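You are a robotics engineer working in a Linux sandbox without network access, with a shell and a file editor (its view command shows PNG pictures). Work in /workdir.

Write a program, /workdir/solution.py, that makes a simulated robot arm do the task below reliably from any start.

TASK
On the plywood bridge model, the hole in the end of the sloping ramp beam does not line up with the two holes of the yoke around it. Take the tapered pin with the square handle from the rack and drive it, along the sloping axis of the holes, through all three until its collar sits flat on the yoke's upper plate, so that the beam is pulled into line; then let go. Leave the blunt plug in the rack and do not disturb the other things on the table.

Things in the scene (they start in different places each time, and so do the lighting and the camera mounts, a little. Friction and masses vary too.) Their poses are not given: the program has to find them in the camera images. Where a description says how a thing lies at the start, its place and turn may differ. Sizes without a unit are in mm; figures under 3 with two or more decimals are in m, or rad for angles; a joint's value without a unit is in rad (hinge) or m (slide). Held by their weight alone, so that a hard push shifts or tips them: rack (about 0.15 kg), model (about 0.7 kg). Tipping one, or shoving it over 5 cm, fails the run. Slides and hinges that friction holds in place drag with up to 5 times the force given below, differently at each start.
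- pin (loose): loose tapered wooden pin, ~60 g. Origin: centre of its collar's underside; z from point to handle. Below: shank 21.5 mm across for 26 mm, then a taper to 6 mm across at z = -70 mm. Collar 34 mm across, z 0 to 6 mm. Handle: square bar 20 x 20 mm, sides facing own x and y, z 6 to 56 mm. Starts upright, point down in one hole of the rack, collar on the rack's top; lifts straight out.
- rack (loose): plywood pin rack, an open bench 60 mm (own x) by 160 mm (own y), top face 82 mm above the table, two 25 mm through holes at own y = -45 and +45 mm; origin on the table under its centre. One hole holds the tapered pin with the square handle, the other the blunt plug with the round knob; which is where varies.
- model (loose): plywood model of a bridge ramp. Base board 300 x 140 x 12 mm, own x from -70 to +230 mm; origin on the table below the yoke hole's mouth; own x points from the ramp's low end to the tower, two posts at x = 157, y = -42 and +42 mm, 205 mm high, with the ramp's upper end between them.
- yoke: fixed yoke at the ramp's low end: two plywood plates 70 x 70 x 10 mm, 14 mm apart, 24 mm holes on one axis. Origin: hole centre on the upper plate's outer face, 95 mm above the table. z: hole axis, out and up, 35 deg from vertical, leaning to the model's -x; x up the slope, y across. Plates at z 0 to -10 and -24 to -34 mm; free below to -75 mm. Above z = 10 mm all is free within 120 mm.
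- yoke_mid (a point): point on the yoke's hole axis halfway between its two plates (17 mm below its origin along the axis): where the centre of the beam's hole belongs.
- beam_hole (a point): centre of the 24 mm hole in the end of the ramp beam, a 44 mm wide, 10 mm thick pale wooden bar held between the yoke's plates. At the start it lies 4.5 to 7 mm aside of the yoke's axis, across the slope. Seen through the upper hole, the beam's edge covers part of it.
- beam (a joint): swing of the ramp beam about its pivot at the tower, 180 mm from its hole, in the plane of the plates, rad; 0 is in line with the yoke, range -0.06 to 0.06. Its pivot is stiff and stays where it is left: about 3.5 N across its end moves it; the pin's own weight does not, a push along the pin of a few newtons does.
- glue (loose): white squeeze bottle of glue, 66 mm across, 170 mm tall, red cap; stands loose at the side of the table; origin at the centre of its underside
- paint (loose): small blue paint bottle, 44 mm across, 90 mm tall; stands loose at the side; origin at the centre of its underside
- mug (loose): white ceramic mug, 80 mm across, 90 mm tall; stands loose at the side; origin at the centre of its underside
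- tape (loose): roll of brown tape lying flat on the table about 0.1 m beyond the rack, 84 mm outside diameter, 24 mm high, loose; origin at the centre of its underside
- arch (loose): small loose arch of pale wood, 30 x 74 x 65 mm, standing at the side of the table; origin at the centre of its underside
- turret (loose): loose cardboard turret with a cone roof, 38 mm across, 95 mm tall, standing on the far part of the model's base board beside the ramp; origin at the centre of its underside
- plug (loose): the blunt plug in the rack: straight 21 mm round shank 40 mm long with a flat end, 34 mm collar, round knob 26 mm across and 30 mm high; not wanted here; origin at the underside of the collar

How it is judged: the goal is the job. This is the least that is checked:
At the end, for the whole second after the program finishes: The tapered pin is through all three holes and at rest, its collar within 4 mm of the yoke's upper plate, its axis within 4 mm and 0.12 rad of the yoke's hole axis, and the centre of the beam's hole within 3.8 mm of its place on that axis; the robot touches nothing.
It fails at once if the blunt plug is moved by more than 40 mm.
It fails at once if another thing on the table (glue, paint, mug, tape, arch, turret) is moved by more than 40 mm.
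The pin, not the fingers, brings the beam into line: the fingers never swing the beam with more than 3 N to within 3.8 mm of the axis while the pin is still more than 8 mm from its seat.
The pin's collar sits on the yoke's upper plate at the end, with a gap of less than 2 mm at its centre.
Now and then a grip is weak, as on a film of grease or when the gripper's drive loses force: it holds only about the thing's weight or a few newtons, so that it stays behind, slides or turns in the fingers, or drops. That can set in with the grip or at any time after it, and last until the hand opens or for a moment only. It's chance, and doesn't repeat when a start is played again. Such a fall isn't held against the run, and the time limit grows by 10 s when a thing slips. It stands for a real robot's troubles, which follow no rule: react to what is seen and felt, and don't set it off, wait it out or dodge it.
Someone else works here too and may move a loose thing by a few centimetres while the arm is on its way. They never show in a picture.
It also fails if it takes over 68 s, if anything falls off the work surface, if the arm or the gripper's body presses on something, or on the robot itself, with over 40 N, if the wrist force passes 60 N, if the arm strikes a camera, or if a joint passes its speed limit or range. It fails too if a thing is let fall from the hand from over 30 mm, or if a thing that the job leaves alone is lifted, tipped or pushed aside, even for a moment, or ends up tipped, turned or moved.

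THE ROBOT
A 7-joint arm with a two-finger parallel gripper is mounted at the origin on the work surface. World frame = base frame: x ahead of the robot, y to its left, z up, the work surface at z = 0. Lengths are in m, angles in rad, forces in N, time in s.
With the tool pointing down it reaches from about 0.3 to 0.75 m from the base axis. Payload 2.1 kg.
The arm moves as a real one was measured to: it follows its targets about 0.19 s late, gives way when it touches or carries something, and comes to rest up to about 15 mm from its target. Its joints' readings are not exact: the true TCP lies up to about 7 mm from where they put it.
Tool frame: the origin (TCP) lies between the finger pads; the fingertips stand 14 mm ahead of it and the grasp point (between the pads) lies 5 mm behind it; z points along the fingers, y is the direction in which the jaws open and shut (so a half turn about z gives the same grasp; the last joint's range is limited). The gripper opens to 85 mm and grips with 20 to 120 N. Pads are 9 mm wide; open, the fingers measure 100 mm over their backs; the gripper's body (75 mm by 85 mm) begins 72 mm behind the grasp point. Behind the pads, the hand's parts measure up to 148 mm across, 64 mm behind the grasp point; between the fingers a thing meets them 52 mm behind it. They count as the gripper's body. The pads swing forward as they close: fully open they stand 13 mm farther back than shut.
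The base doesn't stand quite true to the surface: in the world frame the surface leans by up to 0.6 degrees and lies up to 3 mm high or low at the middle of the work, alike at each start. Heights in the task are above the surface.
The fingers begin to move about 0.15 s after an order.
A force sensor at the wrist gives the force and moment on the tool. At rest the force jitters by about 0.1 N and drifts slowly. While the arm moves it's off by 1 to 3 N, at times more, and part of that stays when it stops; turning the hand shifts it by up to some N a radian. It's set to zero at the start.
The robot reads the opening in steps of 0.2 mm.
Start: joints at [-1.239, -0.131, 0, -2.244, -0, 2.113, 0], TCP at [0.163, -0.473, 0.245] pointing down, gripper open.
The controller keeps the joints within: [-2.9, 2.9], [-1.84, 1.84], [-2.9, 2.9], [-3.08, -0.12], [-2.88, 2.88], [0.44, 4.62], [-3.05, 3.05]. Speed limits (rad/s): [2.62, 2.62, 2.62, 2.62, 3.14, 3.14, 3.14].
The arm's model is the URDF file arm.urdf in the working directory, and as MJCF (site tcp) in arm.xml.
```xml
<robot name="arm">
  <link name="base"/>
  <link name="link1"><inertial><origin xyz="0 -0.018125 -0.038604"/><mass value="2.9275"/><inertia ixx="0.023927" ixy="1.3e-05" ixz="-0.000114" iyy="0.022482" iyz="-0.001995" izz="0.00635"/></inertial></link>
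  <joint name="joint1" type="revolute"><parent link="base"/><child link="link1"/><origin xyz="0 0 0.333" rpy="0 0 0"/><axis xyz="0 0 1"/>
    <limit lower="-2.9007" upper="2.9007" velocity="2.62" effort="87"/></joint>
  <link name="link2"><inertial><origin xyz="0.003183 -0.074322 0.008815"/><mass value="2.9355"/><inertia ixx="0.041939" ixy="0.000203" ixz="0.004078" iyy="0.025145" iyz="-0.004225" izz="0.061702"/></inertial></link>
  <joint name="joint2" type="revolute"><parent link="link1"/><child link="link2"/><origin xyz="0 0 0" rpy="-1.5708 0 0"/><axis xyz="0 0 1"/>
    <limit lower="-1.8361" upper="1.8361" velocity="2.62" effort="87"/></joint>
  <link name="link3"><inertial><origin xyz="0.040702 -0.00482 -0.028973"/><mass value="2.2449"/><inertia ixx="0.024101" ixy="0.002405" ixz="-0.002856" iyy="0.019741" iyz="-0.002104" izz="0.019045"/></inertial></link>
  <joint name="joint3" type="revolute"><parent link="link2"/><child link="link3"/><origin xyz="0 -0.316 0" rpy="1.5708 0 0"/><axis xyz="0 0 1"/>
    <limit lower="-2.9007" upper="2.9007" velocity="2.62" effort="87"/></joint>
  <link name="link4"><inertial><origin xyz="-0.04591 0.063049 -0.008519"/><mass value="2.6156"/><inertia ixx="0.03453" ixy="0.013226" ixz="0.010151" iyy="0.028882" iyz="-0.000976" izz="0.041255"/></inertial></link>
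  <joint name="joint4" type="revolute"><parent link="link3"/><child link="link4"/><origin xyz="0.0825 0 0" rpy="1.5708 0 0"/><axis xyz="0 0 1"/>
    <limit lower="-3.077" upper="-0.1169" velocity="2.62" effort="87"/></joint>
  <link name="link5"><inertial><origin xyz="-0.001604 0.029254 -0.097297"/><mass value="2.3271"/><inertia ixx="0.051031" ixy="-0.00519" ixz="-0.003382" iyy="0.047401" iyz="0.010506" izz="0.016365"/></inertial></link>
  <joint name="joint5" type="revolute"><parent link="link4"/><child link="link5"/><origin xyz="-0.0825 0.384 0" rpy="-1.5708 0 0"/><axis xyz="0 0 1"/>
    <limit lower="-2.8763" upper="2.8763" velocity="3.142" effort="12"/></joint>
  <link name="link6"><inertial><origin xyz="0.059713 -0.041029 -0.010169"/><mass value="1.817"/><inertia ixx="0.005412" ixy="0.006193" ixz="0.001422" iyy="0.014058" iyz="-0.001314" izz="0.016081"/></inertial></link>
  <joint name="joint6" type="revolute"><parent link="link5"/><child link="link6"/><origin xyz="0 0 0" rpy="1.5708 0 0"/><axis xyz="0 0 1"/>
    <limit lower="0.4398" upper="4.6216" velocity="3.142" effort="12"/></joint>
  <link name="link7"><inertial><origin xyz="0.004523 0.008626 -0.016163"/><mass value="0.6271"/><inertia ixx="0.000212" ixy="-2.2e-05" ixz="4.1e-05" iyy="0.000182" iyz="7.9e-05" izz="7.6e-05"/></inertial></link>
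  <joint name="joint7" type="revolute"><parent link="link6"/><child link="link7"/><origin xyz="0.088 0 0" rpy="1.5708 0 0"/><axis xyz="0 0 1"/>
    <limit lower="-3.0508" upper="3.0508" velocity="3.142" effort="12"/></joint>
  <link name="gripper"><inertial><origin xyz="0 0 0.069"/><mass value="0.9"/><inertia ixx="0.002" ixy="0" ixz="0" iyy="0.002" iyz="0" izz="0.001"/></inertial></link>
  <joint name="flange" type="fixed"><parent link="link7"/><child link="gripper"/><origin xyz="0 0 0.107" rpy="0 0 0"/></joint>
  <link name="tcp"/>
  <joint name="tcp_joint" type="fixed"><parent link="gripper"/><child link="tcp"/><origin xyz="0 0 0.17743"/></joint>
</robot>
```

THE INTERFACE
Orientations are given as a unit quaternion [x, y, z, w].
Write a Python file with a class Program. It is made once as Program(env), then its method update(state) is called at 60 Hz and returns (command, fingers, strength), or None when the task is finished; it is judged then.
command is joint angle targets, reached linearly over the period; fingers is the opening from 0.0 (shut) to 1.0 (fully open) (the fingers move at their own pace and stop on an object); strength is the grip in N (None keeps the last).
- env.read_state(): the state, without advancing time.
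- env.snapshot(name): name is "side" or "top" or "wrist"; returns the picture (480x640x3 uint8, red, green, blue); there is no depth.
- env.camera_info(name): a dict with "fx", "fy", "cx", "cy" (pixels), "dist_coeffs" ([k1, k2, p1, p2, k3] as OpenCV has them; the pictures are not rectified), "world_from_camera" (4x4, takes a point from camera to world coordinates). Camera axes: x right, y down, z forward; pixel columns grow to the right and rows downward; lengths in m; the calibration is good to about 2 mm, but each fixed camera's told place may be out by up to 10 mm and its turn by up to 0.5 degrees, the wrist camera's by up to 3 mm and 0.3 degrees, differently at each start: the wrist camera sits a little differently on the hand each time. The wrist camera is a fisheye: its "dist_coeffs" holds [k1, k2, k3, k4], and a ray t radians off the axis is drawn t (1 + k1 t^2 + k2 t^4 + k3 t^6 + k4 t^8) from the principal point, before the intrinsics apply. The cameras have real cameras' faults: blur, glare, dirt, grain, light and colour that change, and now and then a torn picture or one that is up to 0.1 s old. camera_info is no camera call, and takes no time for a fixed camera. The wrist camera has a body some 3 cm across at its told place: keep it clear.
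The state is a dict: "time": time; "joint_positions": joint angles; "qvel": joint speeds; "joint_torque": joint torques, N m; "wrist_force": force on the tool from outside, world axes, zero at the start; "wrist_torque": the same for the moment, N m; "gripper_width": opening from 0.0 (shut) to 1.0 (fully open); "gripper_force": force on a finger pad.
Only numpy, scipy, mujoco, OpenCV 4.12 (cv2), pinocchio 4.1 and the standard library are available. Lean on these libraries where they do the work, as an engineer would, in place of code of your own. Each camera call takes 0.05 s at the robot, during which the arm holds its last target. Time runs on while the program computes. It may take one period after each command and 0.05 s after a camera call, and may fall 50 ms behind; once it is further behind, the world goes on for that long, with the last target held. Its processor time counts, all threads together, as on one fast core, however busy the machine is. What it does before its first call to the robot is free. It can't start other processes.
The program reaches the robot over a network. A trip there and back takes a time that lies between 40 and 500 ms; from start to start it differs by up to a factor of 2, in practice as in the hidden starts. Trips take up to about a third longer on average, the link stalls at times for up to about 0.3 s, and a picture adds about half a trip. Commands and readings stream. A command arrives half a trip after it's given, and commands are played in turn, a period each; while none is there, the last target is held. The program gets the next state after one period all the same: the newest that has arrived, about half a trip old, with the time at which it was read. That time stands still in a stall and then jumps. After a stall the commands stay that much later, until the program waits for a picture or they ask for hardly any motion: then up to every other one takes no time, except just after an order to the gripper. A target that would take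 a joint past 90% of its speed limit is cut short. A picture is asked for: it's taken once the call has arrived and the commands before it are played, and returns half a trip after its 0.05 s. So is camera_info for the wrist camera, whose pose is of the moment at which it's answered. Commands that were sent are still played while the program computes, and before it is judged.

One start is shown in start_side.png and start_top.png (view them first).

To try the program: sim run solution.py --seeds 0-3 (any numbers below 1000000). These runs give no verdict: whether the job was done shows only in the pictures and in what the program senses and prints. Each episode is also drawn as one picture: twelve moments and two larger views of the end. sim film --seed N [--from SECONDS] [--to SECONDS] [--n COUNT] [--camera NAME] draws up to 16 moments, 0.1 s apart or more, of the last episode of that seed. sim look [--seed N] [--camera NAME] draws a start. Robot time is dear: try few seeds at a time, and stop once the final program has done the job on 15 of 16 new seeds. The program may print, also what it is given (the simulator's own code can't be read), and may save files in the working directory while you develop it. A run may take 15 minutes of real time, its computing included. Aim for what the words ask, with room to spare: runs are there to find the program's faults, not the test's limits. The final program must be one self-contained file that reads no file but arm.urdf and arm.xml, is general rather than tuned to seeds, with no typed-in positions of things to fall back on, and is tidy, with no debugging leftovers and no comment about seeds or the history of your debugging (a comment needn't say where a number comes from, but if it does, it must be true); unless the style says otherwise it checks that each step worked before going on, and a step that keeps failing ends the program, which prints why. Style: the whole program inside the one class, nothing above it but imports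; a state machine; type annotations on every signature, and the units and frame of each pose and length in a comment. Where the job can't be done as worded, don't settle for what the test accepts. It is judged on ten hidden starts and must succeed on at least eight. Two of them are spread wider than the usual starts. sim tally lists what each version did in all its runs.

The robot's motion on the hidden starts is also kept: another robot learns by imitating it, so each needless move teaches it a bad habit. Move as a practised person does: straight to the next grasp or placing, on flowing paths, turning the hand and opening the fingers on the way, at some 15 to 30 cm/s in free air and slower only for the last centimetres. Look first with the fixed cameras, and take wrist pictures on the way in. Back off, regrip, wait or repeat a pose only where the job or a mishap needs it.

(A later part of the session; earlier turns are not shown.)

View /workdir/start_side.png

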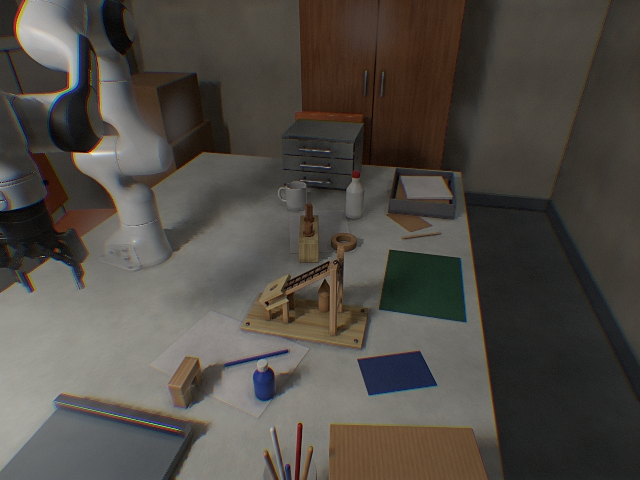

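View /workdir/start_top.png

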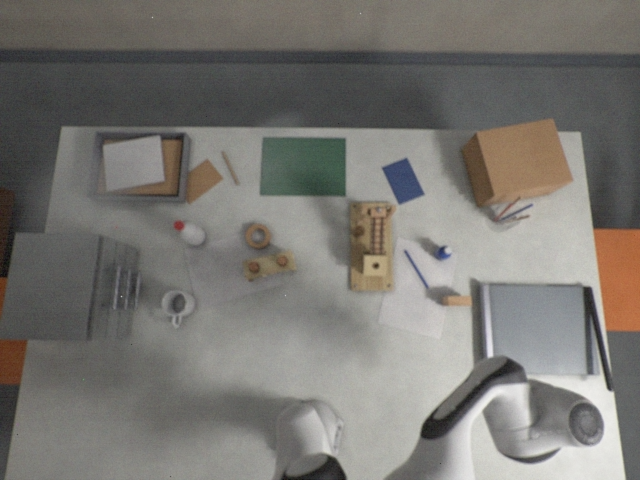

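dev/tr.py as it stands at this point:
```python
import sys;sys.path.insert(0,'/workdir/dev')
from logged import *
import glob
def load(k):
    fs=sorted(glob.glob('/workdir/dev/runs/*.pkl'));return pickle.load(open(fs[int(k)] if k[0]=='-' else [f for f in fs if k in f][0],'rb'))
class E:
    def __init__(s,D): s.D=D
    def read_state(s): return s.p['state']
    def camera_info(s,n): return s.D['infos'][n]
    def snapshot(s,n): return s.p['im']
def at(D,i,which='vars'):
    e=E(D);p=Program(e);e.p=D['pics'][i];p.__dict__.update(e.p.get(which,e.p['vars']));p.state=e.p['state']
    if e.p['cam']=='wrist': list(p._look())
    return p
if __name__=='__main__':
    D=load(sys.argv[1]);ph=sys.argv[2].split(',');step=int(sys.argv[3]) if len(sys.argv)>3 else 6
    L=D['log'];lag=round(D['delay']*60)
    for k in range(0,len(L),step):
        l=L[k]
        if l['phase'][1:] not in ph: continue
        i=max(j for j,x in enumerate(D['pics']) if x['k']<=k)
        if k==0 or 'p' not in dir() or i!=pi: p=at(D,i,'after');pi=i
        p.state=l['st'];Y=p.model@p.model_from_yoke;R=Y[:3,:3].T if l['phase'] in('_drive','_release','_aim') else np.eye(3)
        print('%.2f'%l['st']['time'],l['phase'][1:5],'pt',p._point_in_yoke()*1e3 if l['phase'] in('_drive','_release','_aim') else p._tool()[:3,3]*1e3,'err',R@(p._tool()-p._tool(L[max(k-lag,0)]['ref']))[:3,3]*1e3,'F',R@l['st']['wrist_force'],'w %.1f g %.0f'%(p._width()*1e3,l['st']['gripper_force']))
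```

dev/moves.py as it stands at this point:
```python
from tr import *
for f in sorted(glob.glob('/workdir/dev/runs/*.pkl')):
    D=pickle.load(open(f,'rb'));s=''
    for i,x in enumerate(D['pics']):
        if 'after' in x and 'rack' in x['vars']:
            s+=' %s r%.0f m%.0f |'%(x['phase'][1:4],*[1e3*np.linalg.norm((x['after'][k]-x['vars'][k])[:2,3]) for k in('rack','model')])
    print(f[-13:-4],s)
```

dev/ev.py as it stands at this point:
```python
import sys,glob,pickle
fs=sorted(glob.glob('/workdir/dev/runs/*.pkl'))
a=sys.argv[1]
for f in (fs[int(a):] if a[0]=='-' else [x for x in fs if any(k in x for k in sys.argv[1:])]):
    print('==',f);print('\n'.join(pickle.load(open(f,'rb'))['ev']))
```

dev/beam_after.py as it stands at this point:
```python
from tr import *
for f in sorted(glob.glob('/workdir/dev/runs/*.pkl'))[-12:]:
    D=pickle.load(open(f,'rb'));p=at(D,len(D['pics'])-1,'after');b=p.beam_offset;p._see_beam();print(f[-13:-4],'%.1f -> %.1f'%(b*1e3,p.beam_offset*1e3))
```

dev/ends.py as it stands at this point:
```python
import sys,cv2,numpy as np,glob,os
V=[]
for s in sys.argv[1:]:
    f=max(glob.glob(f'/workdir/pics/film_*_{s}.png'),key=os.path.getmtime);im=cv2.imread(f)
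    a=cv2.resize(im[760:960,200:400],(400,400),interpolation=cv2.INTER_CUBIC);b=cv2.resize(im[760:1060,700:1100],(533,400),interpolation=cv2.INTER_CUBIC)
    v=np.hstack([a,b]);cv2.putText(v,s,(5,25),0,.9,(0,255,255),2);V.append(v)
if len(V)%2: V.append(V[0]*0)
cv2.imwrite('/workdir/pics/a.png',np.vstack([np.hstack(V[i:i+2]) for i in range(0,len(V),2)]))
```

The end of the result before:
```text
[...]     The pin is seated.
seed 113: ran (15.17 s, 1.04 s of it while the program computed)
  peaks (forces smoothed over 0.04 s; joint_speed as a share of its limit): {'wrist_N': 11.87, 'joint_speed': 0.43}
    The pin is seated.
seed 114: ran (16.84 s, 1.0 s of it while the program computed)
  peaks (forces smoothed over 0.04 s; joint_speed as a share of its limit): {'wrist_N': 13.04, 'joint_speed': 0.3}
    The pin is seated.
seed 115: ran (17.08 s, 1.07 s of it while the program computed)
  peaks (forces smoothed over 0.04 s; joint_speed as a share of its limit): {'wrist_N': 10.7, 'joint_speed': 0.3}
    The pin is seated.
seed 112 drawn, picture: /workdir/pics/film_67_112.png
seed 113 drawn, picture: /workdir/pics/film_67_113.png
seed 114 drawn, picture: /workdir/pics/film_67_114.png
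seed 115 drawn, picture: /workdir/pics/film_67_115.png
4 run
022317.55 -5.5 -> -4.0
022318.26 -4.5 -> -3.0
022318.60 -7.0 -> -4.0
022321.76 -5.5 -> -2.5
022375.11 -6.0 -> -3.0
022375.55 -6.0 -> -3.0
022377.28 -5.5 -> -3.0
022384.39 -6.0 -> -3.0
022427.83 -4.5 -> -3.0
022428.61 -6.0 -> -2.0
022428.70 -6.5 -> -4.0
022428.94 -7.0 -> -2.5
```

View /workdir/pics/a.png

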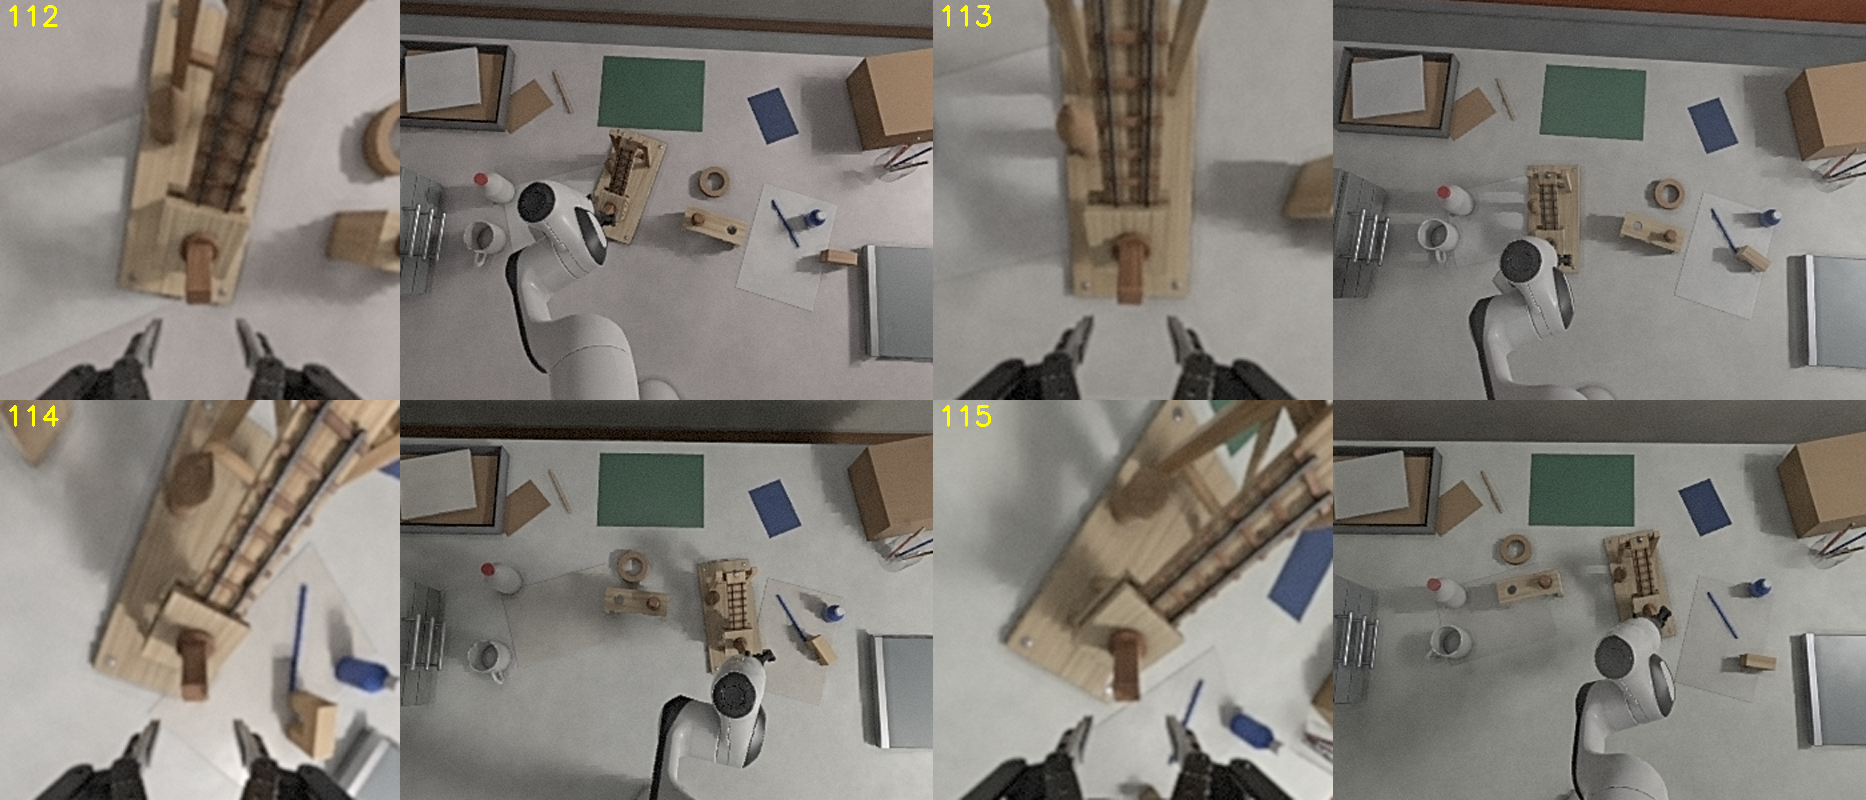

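```bash
cd /workdir && cat > dev/beam2.py <<'E'
from tr import *
from scipy.ndimage import gaussian_filter1d as gf
V=[]
def ortho(p,im,z,x,y):
    P=np.dstack(np.broadcast_arrays(x[:,None],y[None],z));return p._sample(im,p._project(p._apply(p._camera_from(p._yoke()),P)))
for f in sorted(glob.glob('/workdir/dev/runs/*.pkl'))[-12:]:
    D=pickle.load(open(f,'rb'));row=[]
    for i in (-2,-1):
        p=at(D,len(D['pics'])+i,'after');im=D['pics'][i]['im'];y=np.arange(.045,-.04501,-.00025)
        x=np.arange(.2,-.045,-.0005);o=np.vstack([ortho(p,im,-.0065,x[x>.036],y),ortho(p,im,0.,x[x<=.036],y)])
        o=(np.clip(o[...,::-1]/np.percentile(o,99),0,1)**.7*255).astype(np.uint8).copy()
        for yy in(-.035,0,.035): o[::6,int(round((.045-yy)/.00025))]=(0,255,0)
        for r in(-.012,.012):
            for k in range(0,330,5): o[k,int(round((.045-r+.0025*(1-x[k]/.18))/.00025))]=(0,255,255)
        cv2.putText(o,f[-11:-4],(5,20),0,.6,(0,0,255),2);row.append(o)
    V.append(row[1])
cv2.imwrite('/workdir/pics/a.png',grid(V,6))
E
python dev/beam2.py
```

View /workdir/pics/a.png

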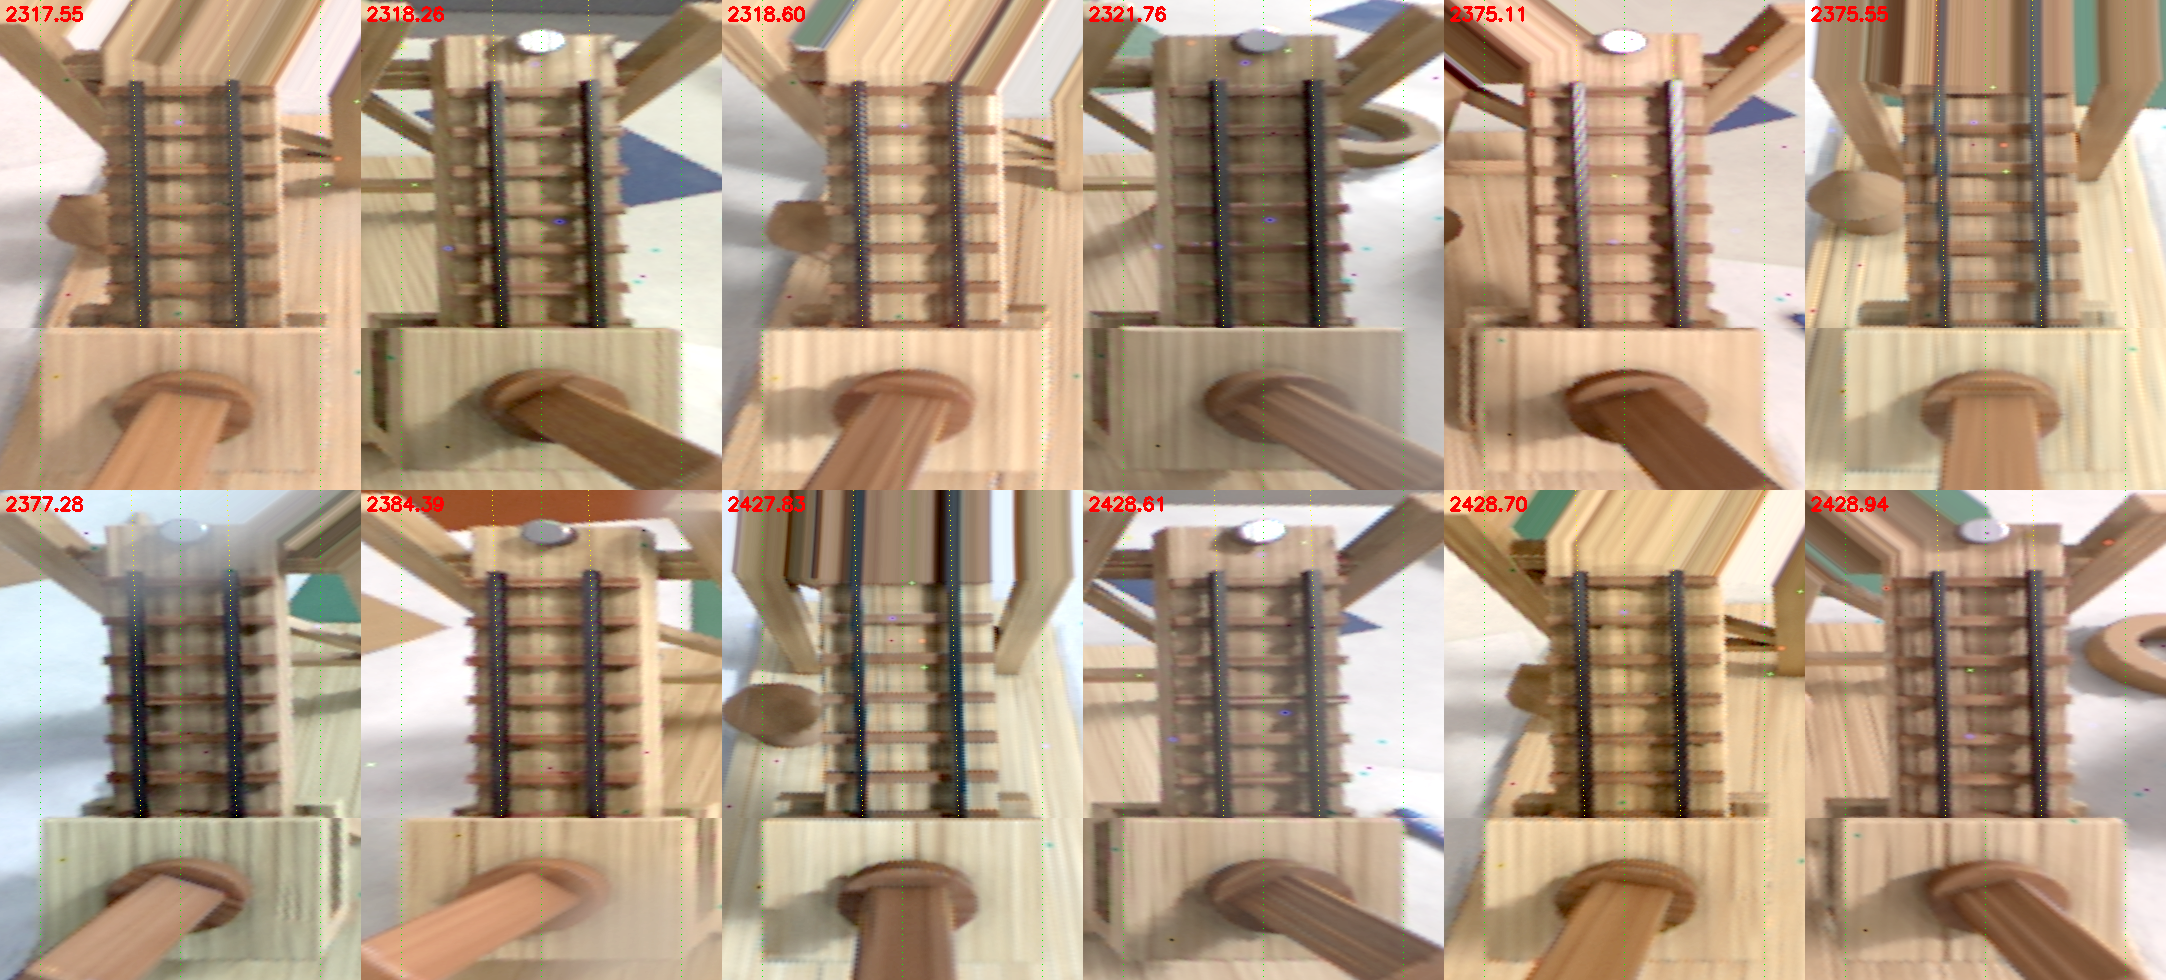

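```bash
cd /workdir && cat > dev/beam3.py <<'E'
from tr import *
from scipy.ndimage import gaussian_filter1d as gf
def ortho(p,im,z,x,y):
    P=np.dstack(np.broadcast_arrays(x[:,None],y[None],z));return p._sample(im,p._project(p._apply(p._camera_from(p._yoke()),P)))
for f in sorted(glob.glob('/workdir/dev/runs/*.pkl'))[-12:]:
    D=pickle.load(open(f,'rb'));p=at(D,len(D['pics'])-1,'after');o=np.arange(-.006,.004,.0001);xs=np.arange(.045,.131,.01);c=[]
    for x in xs:
        d=sum(gf(ortho(p,p.view.redness,-.0065,x+np.linspace(-.005,.005,9),r+o).mean(0),8) for r in(-.012,.012));c.append(o[d.argmin()])
    b,a=np.polyfit(xs,c,1);e=[]
    for r in(-.035,.035):
        oo=np.arange(-.002,.002,.0001);g=ortho(p,np.log(p.view.brightness+6),-.0005,np.linspace(-.0,.03,16),r+oo).mean(0);e.append(oo[abs(gf(g,3,order=1)).argmax()])
    print(f[-13:-4],'from slope %.1f  rails at hole %.1f  plate centre %.1f  -> %.1f'%(-b*180,a*1e3,np.mean(e)*1e3,(a-np.mean(e))*1e3))
E
python dev/beam3.py; sim tally | tail -40
```

View /workdir/pics/film_67_114.png

```text
022317.55 from slope -2.4  rails at hole -3.2  plate centre 0.1  -> -3.2
022318.26 from slope -3.6  rails at hole -3.7  plate centre -0.2  -> -3.5
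022318.60 from slope -3.0  rails at hole -3.5  plate centre -0.4  -> -3.1
022321.76 from slope -2.2  rails at hole -3.0  plate centre -0.4  -> -2.5
022375.11 from slope -3.2  rails at hole -3.3  plate centre 0.6  -> -3.8
022375.55 from slope -2.2  rails at hole -2.6  plate centre 0.8  -> -3.4
022377.28 from slope -2.6  rails at hole -2.6  plate centre -0.6  -> -2.0
022384.39 from slope -1.7  rails at hole -1.9  plate centre -0.6  -> -1.3
022427.83 from slope -2.8  rails at hole -2.9  plate centre 0.1  -> -3.0
022428.61 from slope -2.2  rails at hole -2.5  plate centre -0.0  -> -2.5
022428.70 from slope -3.5  rails at hole -3.6  plate centre 0.8  -> -4.4
022428.94 from slope -2.7  rails at hole -2.8  plate centre 0.9  -> -3.7
version 1, dev/grab.py: 20 runs, on seeds 0-19; peak wrist force 0 N, highest fall 0 mm, largest shift of a thing to be left alone 0 mm
version 2, dev/explore.py: 1 runs, on seeds 3; peak wrist force 1 N, highest fall 0 mm, largest shift of a thing to be left alone 0 mm
version 3, dev/logged.py: 1 runs, on seeds 3; peak wrist force 34 N, highest fall 0 mm, largest shift of a thing to be left alone 34 mm
version 4, dev/logged.py: 4 runs, on seeds 0-2,9; peak wrist force 14 N, highest fall 0 mm, largest shift of a thing to be left alone 2 mm
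version 5, dev/logged.py: 5 runs, on seeds 4-8; peak wrist force 25 N, highest fall 0 mm, largest shift of a thing to be left alone 179 mm
version 6, dev/logged.py: 1 runs, on seeds 5; peak wrist force 17 N, highest fall 0 mm, largest shift of a thing to be left alone 100 mm
version 7, dev/logged.py: 6 runs, on seeds 5,10-14; peak wrist force 22 N, highest fall 0 mm, largest shift of a thing to be left alone 7 mm
version 8, dev/fault.py: 7 runs, on seeds 12,15-18; peak wrist force 37 N, highest fall 147 mm, largest shift of a thing to be left alone 6 mm
version 9, dev/fault.py: 4 runs, on seeds 19-22; peak wrist force 39 N, highest fall 3 mm, largest shift of a thing to be left alone 12 mm
version 10, dev/fault.py: 2 runs, on seeds 12,23; peak wrist force 28 N, highest fall 2 mm, largest shift of a thing to be left alone 3 mm
version 11, dev/logged.py: 12 runs, on seeds 100-111; peak wrist force 24 N, highest fall 0 mm, largest shift of a thing to be left alone 17 mm
version 12, solution.py as it stands: 4 runs, on seeds 112-115; peak wrist force 13 N, highest fall 0 mm, largest shift of a thing to be left alone 0 mm
```

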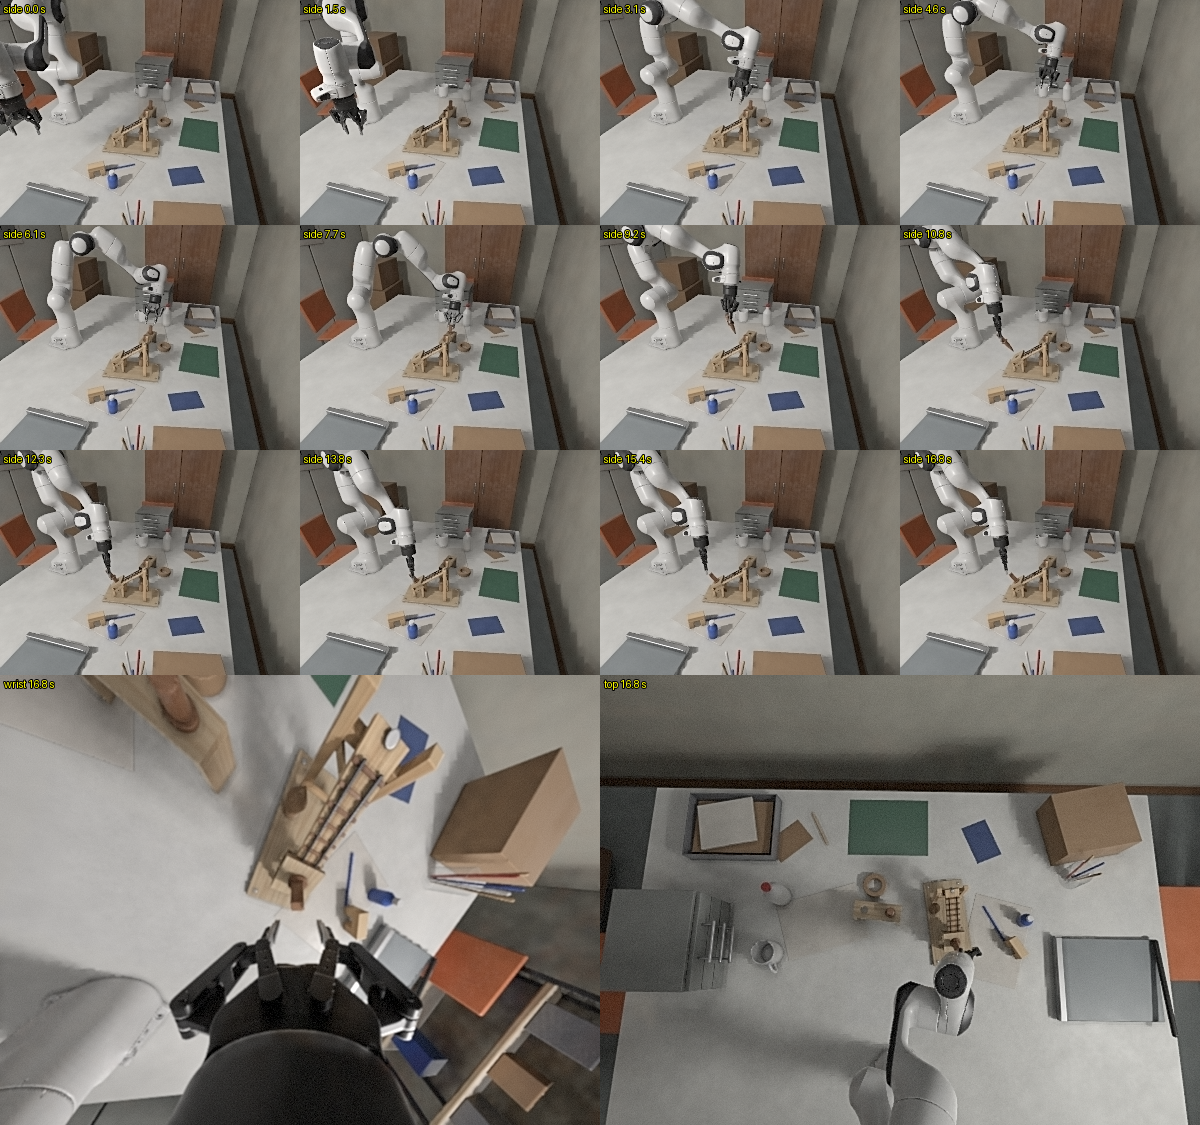

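```bash
cd /workdir && python dev/moves.py | tail -12; sim film --help | head -20; sim film --seed 105 --n 2 --camera top; sim tally --help | head
```

```text
022317.55  fin r19 m17 | lin r2 m0 | aim r0 m11 | ins r0 m1 |
022318.26  fin r12 m13 | lin r2 m0 | aim r0 m8 | ins r0 m2 |
022318.60  fin r19 m29 | lin r2 m0 | aim r0 m15 | ins r0 m2 |
022321.76  fin r14 m8 | lin r1 m0 | aim r0 m11 | ins r0 m1 |
022375.11  fin r11 m12 | lin r4 m0 | aim r0 m6 | ins r0 m1 |
022375.55  fin r31 m30 | lin r1 m0 | aim r0 m15 | ins r0 m1 |
022377.28  fin r18 m0 | lin r1 m0 | aim r0 m12 | ins r0 m6 |
022384.39  fin r22 m15 | lin r2 m0 | lin r0 m0 | aim r0 m9 | ins r0 m1 |
022427.83  fin r18 m18 | lin r2 m0 | aim r0 m6 | ins r0 m2 |
022428.61  fin r25 m32 | lin r3 m0 | aim r0 m9 | ins r0 m1 |
022428.70  fin r11 m6 | lin r1 m0 | aim r0 m6 | ins r0 m1 |
022428.94  fin r18 m2 | lin r6 m0 | aim r0 m7 | ins r0 m3 |
usage: sim film [-h] [--seed SEED] [--from START] [--to STOP] [--n N]
                [--camera CAMERA]

options:
  -h, --help       show this help message and exit
  --seed SEED
  --from START
  --to STOP
  --n N
  --camera CAMERA
picture: /workdir/pics/part_0_105.png
usage: sim tally [-h] [program]

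positional arguments:
  program

options:
  -h, --help  show this help message and exit
```

```bash
cd /workdir && for s in $(seq 100 111); do sim film --seed $s --n 2 --camera top; done; python - <<'E'
import cv2,glob,os,numpy as np
V=[]
for s in range(100,112):
    f=max(glob.glob(f'/workdir/pics/part_*_{s}.png'),key=os.path.getmtime);im=cv2.imread(f);print(im.shape,end='')
E
```

View /workdir/pics/part_0_105.png

```text
picture: /workdir/pics/part_1_100.png
picture: /workdir/pics/part_2_101.png
picture: /workdir/pics/part_3_102.png
picture: /workdir/pics/part_4_103.png
picture: /workdir/pics/part_5_104.png
picture: /workdir/pics/part_6_105.png
picture: /workdir/pics/part_7_106.png
picture: /workdir/pics/part_8_107.png
picture: /workdir/pics/part_9_108.png
picture: /workdir/pics/part_10_109.png
picture: /workdir/pics/part_11_110.png
picture: /workdir/pics/part_12_111.png
(450, 1200, 3)(450, 1200, 3)(450, 1200, 3)(450, 1200, 3)(450, 1200, 3)(450, 1200, 3)(450, 1200, 3)(450, 1200, 3)(450, 1200, 3)(450, 1200, 3)(450, 1200, 3)(450, 1200, 3)
```

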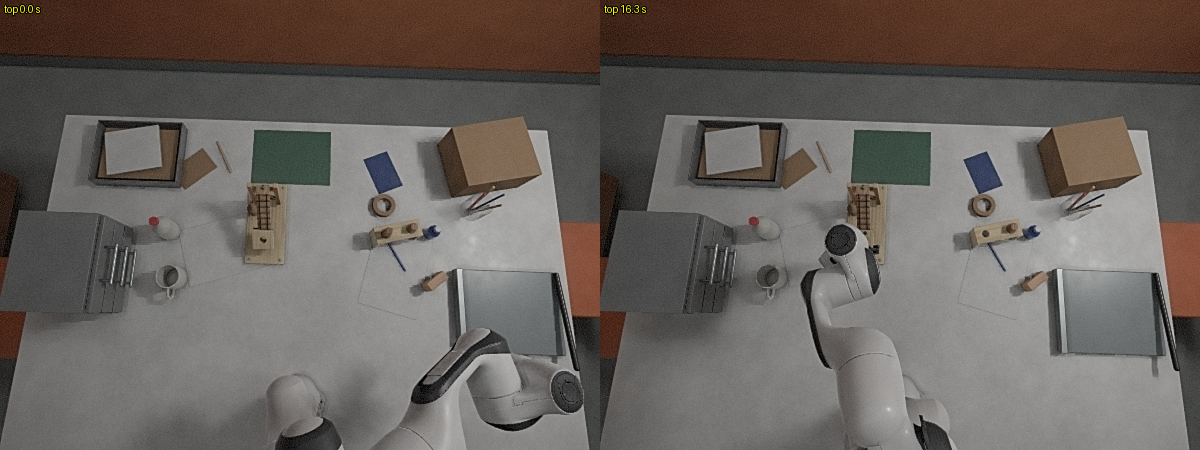

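```bash
cd /workdir && python - <<'E'
import cv2,glob,os,numpy as np
V=[]
for s in range(100,112):
    f=max(glob.glob(f'/workdir/pics/part_*_{s}.png'),key=os.path.getmtime);im=cv2.GaussianBlur(cv2.imread(f,0),(0,0),.7).astype(float)
    a,b=im[110:330,120:480],im[110:330,720:1080];b=b*np.median(a/b)
    v=np.clip(np.dstack([b,b,a])*1.4,0,255).astype(np.uint8);v=cv2.resize(v,None,fx=1.9,fy=1.9,interpolation=cv2.INTER_CUBIC);cv2.putText(v,str(s),(5,25),0,.9,(0,255,255),2);V.append(v)
cv2.imwrite('/workdir/pics/a.png',np.vstack([np.hstack(V[i:i+3]) for i in range(0,12,3)]))
E
```

View /workdir/pics/a.png

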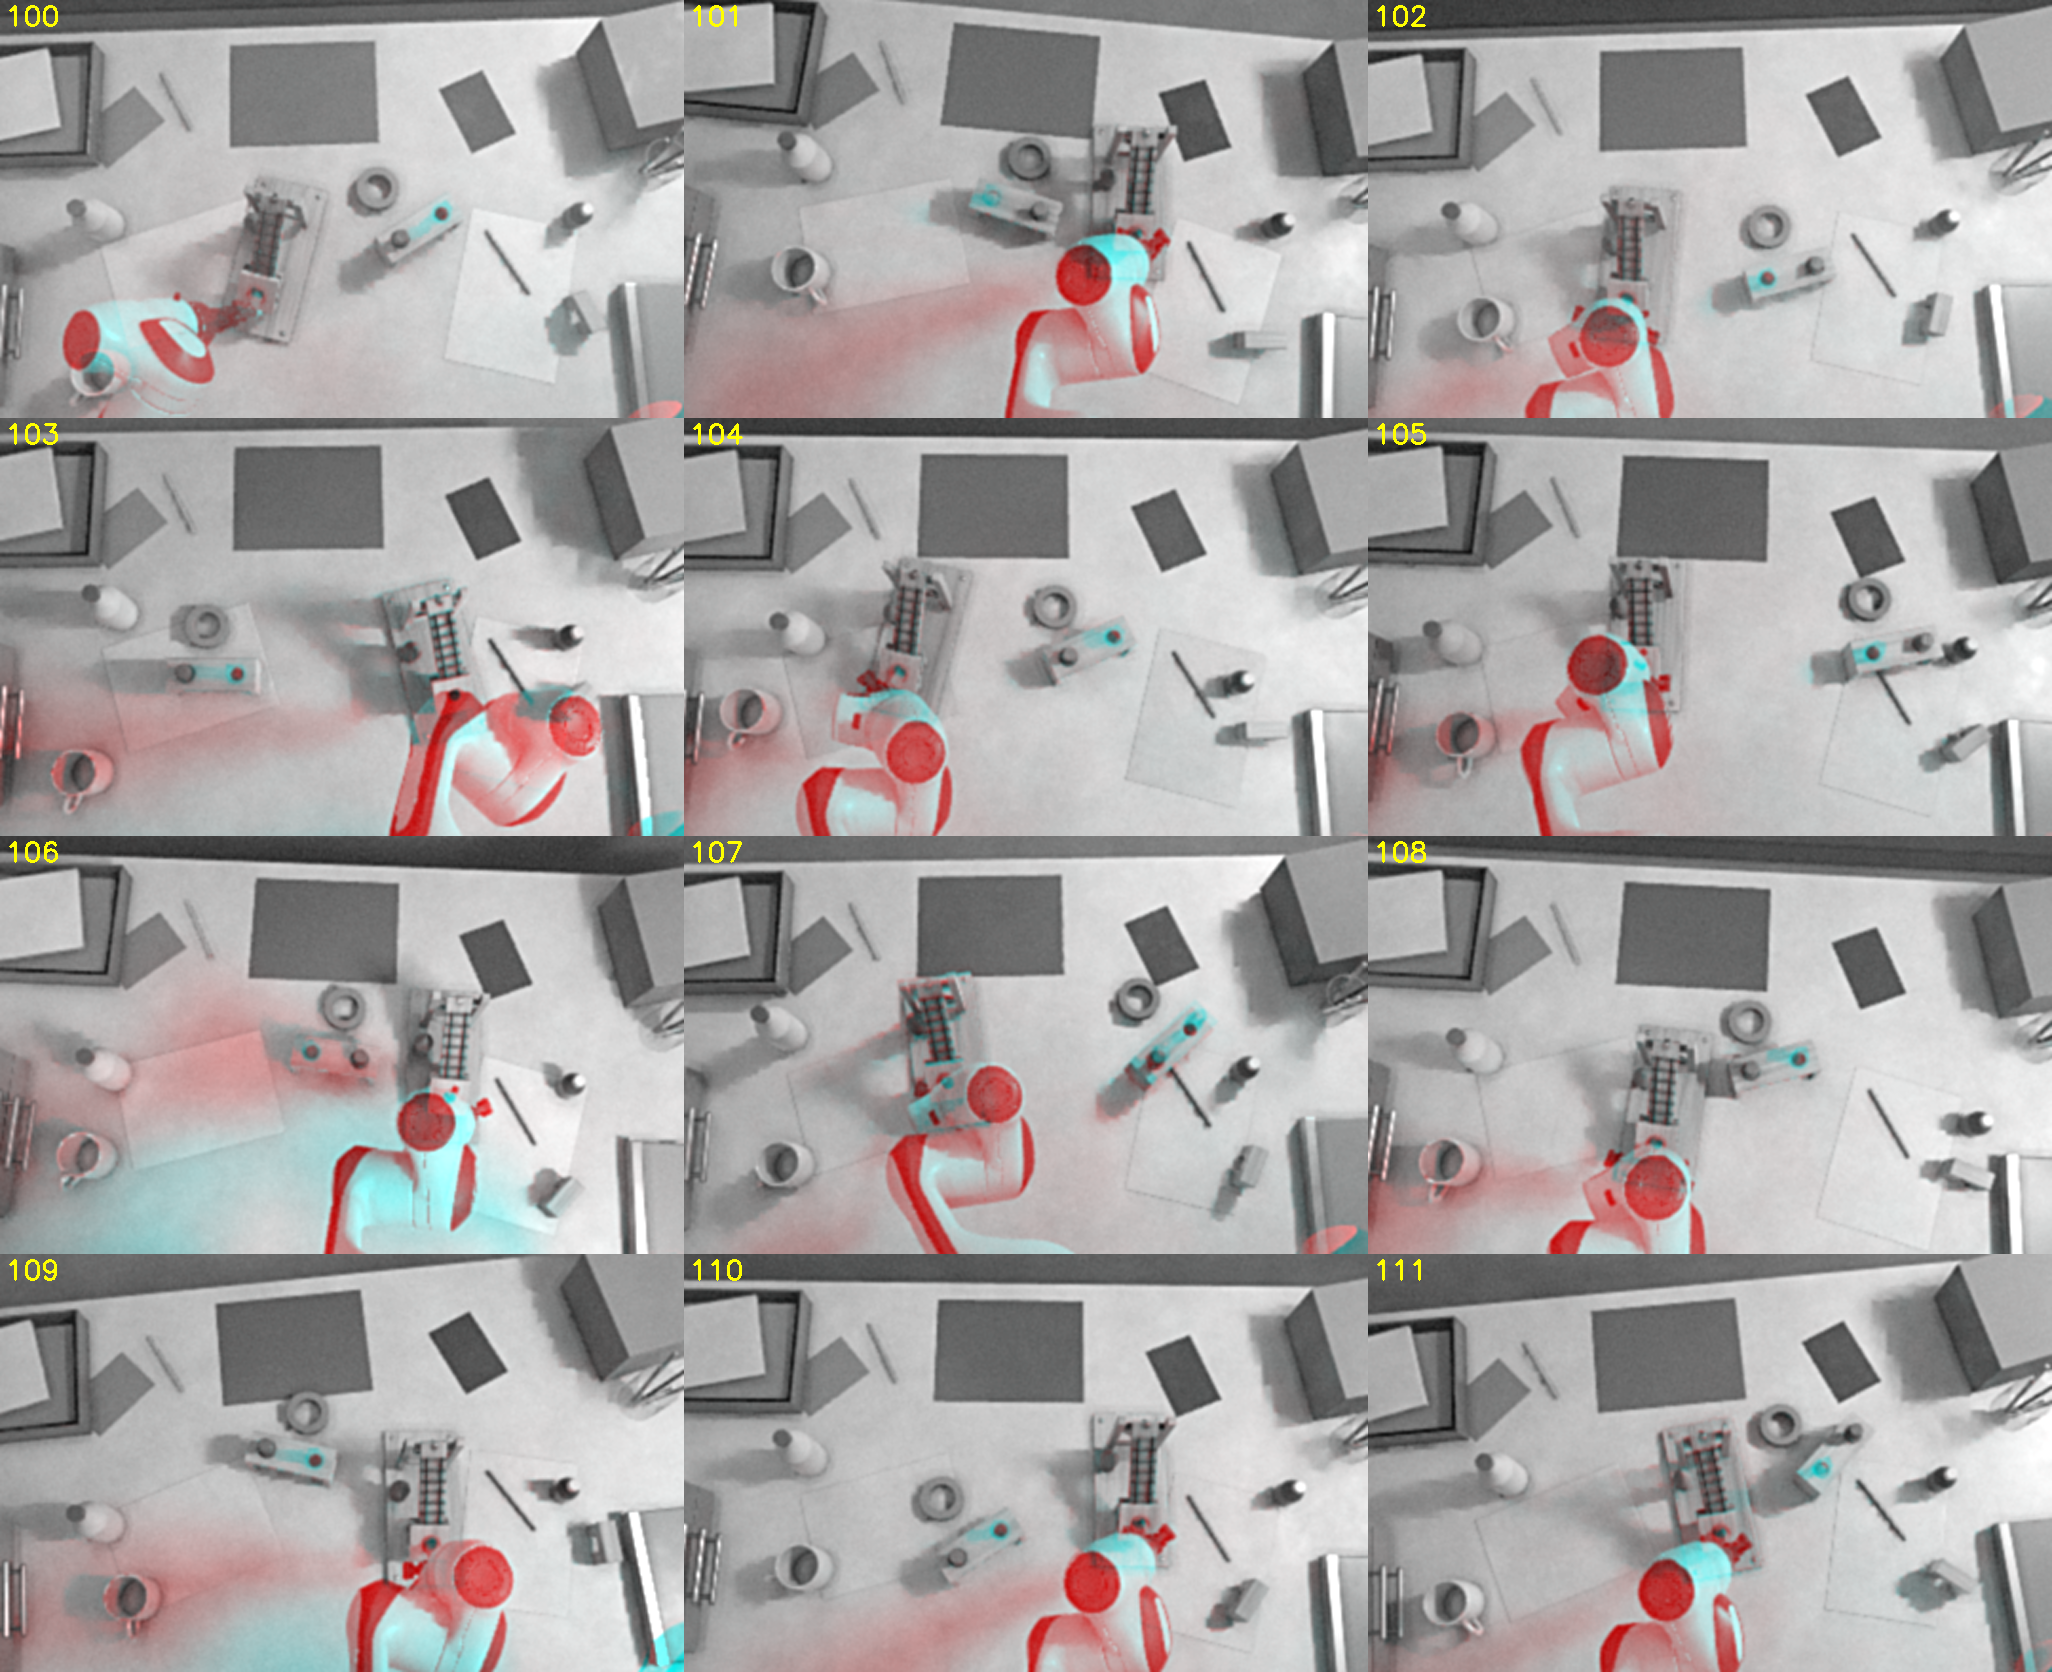

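```bash
cd /workdir && python dev/ev.py 022377.28 | head -16; python dev/tr.py 022377.28 grasp,carry 4 | head -50; sim film --seed 107 --from 0 --to 9 --n 16 --camera top
```

```text
== /workdir/dev/runs/022377.28.pkl
0.00 _survey
    -> ('find_in_rack', '') err [0. 0. 0.] w 85.1
0.00 _find_in_rack
    _see_pads None [] [ 0.   0.5 -0. ]
    _see_rack True [0.74, 0.29] [ 589.8 -310.     3.1][-1.2 -0.3 42.2]
    _see_model False [0.37, 0.33] [505.8 113.9   0. ][0. 0. 8.]
    _see_pin_in_rack True [0.8] [ 619.1 -341.8   86.1][ -1.2   0.6 100.1]
    -> ('line_up', '') err [-0.6 -0.7  0.2] w 50.1
3.49 _line_up
    _see_pads None [] [ 0.   0.4 -0. ]
    _see_rack True [0.82, 0.83] [ 588.7 -309.2    2.9][-1.5 -0.3 42. ]
    _see_pin_in_rack True [0.79] [ 617.9 -340.8   85.9][ -1.5   0.4 102.2]
    -> ('grasp', '') err [0.  0.2 1.7] w 50.1
5.28 _grasp
    -> ('carry', '') err [ 0.5 -0.   1.2] w 17.6
5.43 gras pt [ 614.7 -335.3  172.6] err [0.  0.1 1.4] F [0.1 0.8 0.1] w 50.1 g 0
5.50 gras pt [ 614.7 -335.3  172.6] err [0.  0.2 1.7] F [0.  0.6 0.1] w 50.1 g 0
5.58 gras pt [ 614.7 -335.3  172.6] err [0.  0.2 1.7] F [-0.1  0.5  0. ] w 50.1 g 0
5.63 gras pt [ 614.7 -335.3  172.6] err [0.  0.2 1.7] F [0.1 0.8 0.1] w 50.1 g 0
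5.69 gras pt [ 614.7 -335.3  172.5] err [0.  0.2 1.6] F [0.1 0.5 0.4] w 50.1 g 0
5.77 gras pt [ 615.1 -335.6  170.6] err [ 0.3 -0.   1. ] F [-0.1  0.1  1.7] w 50.1 g 0
5.83 gras pt [ 616.  -336.2  165.4] err [ 0.9 -0.4  0.3] F [-0.3  0.3  1.1] w 50.1 g 0
5.90 gras pt [ 616.8 -336.9  156.6] err [ 1.3 -0.6 -0.5] F [-0.1  0.1  0. ] w 50.1 g 0
5.97 gras pt [ 616.8 -337.1  145.4] err [ 0.8 -0.3 -2.1] F [ 1.4  1.4 -0.7] w 50.1 g 0
6.03 gras pt [ 616.4 -336.9  137.8] err [-0.   0.2 -0.8] F [ 0.   0.8 -1.2] w 50.1 g 0
6.10 gras pt [ 616.3 -337.   131.1] err [-0.5  0.5 -0.2] F [-0.4  0.7 -0.3] w 50.1 g 0
6.16 gras pt [ 616.6 -337.2  126.1] err [-0.5  0.6  1.1] F [ 0.9  0.6 -0.7] w 50.1 g 0
6.23 gras pt [ 617.  -337.5  119.9] err [-0.2  0.4  0.7] F [ 0.2  0.5 -0. ] w 50.1 g 0
6.30 gras pt [ 617.4 -337.7  115.4] err [0.2 0.2 0.8] F [-0.8  0.4 -0.5] w 50.1 g 0
6.38 gras pt [ 617.5 -337.8  112.7] err [0.5 0.1 0.5] F [-0.2  0.4 -0.6] w 50.1 g 0
6.43 gras pt [ 617.4 -337.7  112.2] err [0.4 0.2 0.7] F [ 0.1  0.5 -0. ] w 50.1 g 0
6.50 gras pt [ 617.4 -337.7  112.2] err [0.4 0.2 0.7] F [-0.1  0.4 -0.1] w 50.1 g 0
6.57 gras pt [ 617.4 -337.7  112.2] err [0.4 0.2 0.7] F [-0.1  0.3  0.1] w 50.1 g 0
6.64 gras pt [ 617.4 -337.7  112.2] err [0.4 0.2 0.7] F [ 0.2  0.5 -0.2] w 42.9 g 0
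6.70 gras pt [ 617.4 -337.7  112.2] err [0.4 0.2 0.7] F [ 0.   0.6 -0.1] w 34.1 g 0
6.78 gras pt [ 617.4 -337.7  112.2] err [0.4 0.2 0.7] F [0.1 0.4 0.1] w 23.0 g 0
6.83 gras pt [ 617.5 -337.9  112.6] err [0.5 0.  1.1] F [ 0.1 -0.8  0.4] w 17.6 g 78
6.90 carr pt [ 617.5 -337.9  112.7] err [0.5 0.  1.2] F [ 0.   0.2 -0.8] w 17.6 g 78
6.97 carr pt [ 617.5 -337.9  112.7] err [0.5 0.  1.2] F [ 0.4  0.5 -0.4] w 17.6 g 78
7.04 carr pt [ 617.5 -337.9  112.7] err [0.5 0.  1.2] F [ 0.1  0.6 -0.3] w 17.6 g 78
7.10 carr pt [ 617.5 -337.9  112.7] err [0.5 0.  1.2] F [-0.   0.6 -0.7] w 17.6 g 78
7.17 carr pt [ 617.5 -337.9  112.7] err [0.5 0.  1.2] F [ 0.3  0.6 -0.2] w 17.6 g 78
7.23 carr pt [ 617.5 -337.9  112.7] err [0.5 0.  1. ] F [ 0.2  0.8 -0.7] w 17.6 g 78
7.30 carr pt [ 617.8 -338.1  113.2] err [ 0.7 -0.2  0.6] F [ 0.   0.6 -1. ] w 17.6 g 78
7.37 carr pt [ 618.1 -338.3  115.2] err [ 0.9 -0.3  0.3] F [-0.2  0.5 -1.1] w 17.6 g 78
7.43 carr pt [ 618.2 -338.3  119.2] err [ 1.1 -0.4  0. ] F [ 0.2  0.1 -1.3] w 17.6 g 78
7.51 carr pt [ 618.2 -338.2  126. ] err [ 1.2 -0.5  0.6] F [ 0.4  0.2 -0.8] w 17.6 g 78
7.57 carr pt [ 618.  -338.   132.7] err [ 1.4 -0.5 -0.4] F [ 0.2  0.5 -0.7] w 17.6 g 78
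7.62 carr pt [ 617.5 -337.5  140.5] err [ 1.7 -0.7 -1.6] F [ 0.4  0.9 -0.7] w 17.6 g 78
7.71 carr pt [ 615.9 -336.4  152.9] err [ 1.5 -0.6  0.9] F [ 0.4  1.2 -0.8] w 17.6 g 78
7.77 carr pt [ 613.5 -334.9  161.9] err [ 1.4 -0.6 -0.9] F [ 1.2 -0.2  0.8] w 17.6 g 78
7.83 carr pt [ 608.1 -331.5  170.2] err [-0.6  0.8 -4.3] F [ 1.  -1.3  1. ] w 17.6 g 78
7.91 carr pt [ 601.1 -327.   177.1] err [ -3.6   2.8 -10.1] F [ 0.4  0.8 -1.6] w 17.6 g 78
7.97 carr pt [ 597.7 -324.1  184.1] err [ -3.3   2.8 -16.6] F [-0.4  0.3 -3.4] w 17.6 g 78
8.03 carr pt [ 597.8 -321.7  195.3] err [ -1.6   1.2 -18.5] F [-0.9 -1.1 -2. ] w 17.6 g 78
8.11 carr pt [ 602.3 -315.5  214.9] err [  0.7   1.3 -10.5] F [-1.3 -2.3 -0.8] w 17.6 g 78
8.16 carr pt [ 607.  -309.1  226.3] err [-1.1 -0.7 -8.3] F [-0.1 -1.5 -0.2] w 17.6 g 78
8.24 carr pt [ 619.  -295.2  241.5] err [ 0.9  2.5 -0. ] F [-0.6 -1.2  0.3] w 17.6 g 78
8.31 carr pt [ 630.5 -282.4  250.1] err [1.3 3.1 3. ] F [0.2 0.1 1.3] w 17.6 g 78
8.38 carr pt [ 641.8 -269.   256.2] err [1.9 3.6 4.1] F [ 0.2 -0.7 -0.6] w 17.6 g 78
8.43 carr pt [ 650.8 -257.4  260.4] err [1.7 2.2 3.3] F [1.  0.1 0.2] w 17.6 g 78
8.50 carr pt [ 660.1 -244.4  265.2] err [3.2 2.3 3. ] F [ 0.8  0.3 -0.7] w 17.6 g 78
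8.57 carr pt [ 668.3 -231.8  270.6] err [5.  2.1 3.4] F [ 1.1 -0.1 -1.3] w 17.6 g 78
8.64 carr pt [ 676.1 -217.8  278. ] err [7.7 3.4 5.7] F [ 1.4  1.1 -0.9] w 17.6 g 78
8.71 carr pt [ 681.6 -205.5  285.6] err [9.6 3.1 8.4] F [0.8 0.2 1.3] w 17.6 g 78
picture: /workdir/pics/part_13_107.png
```

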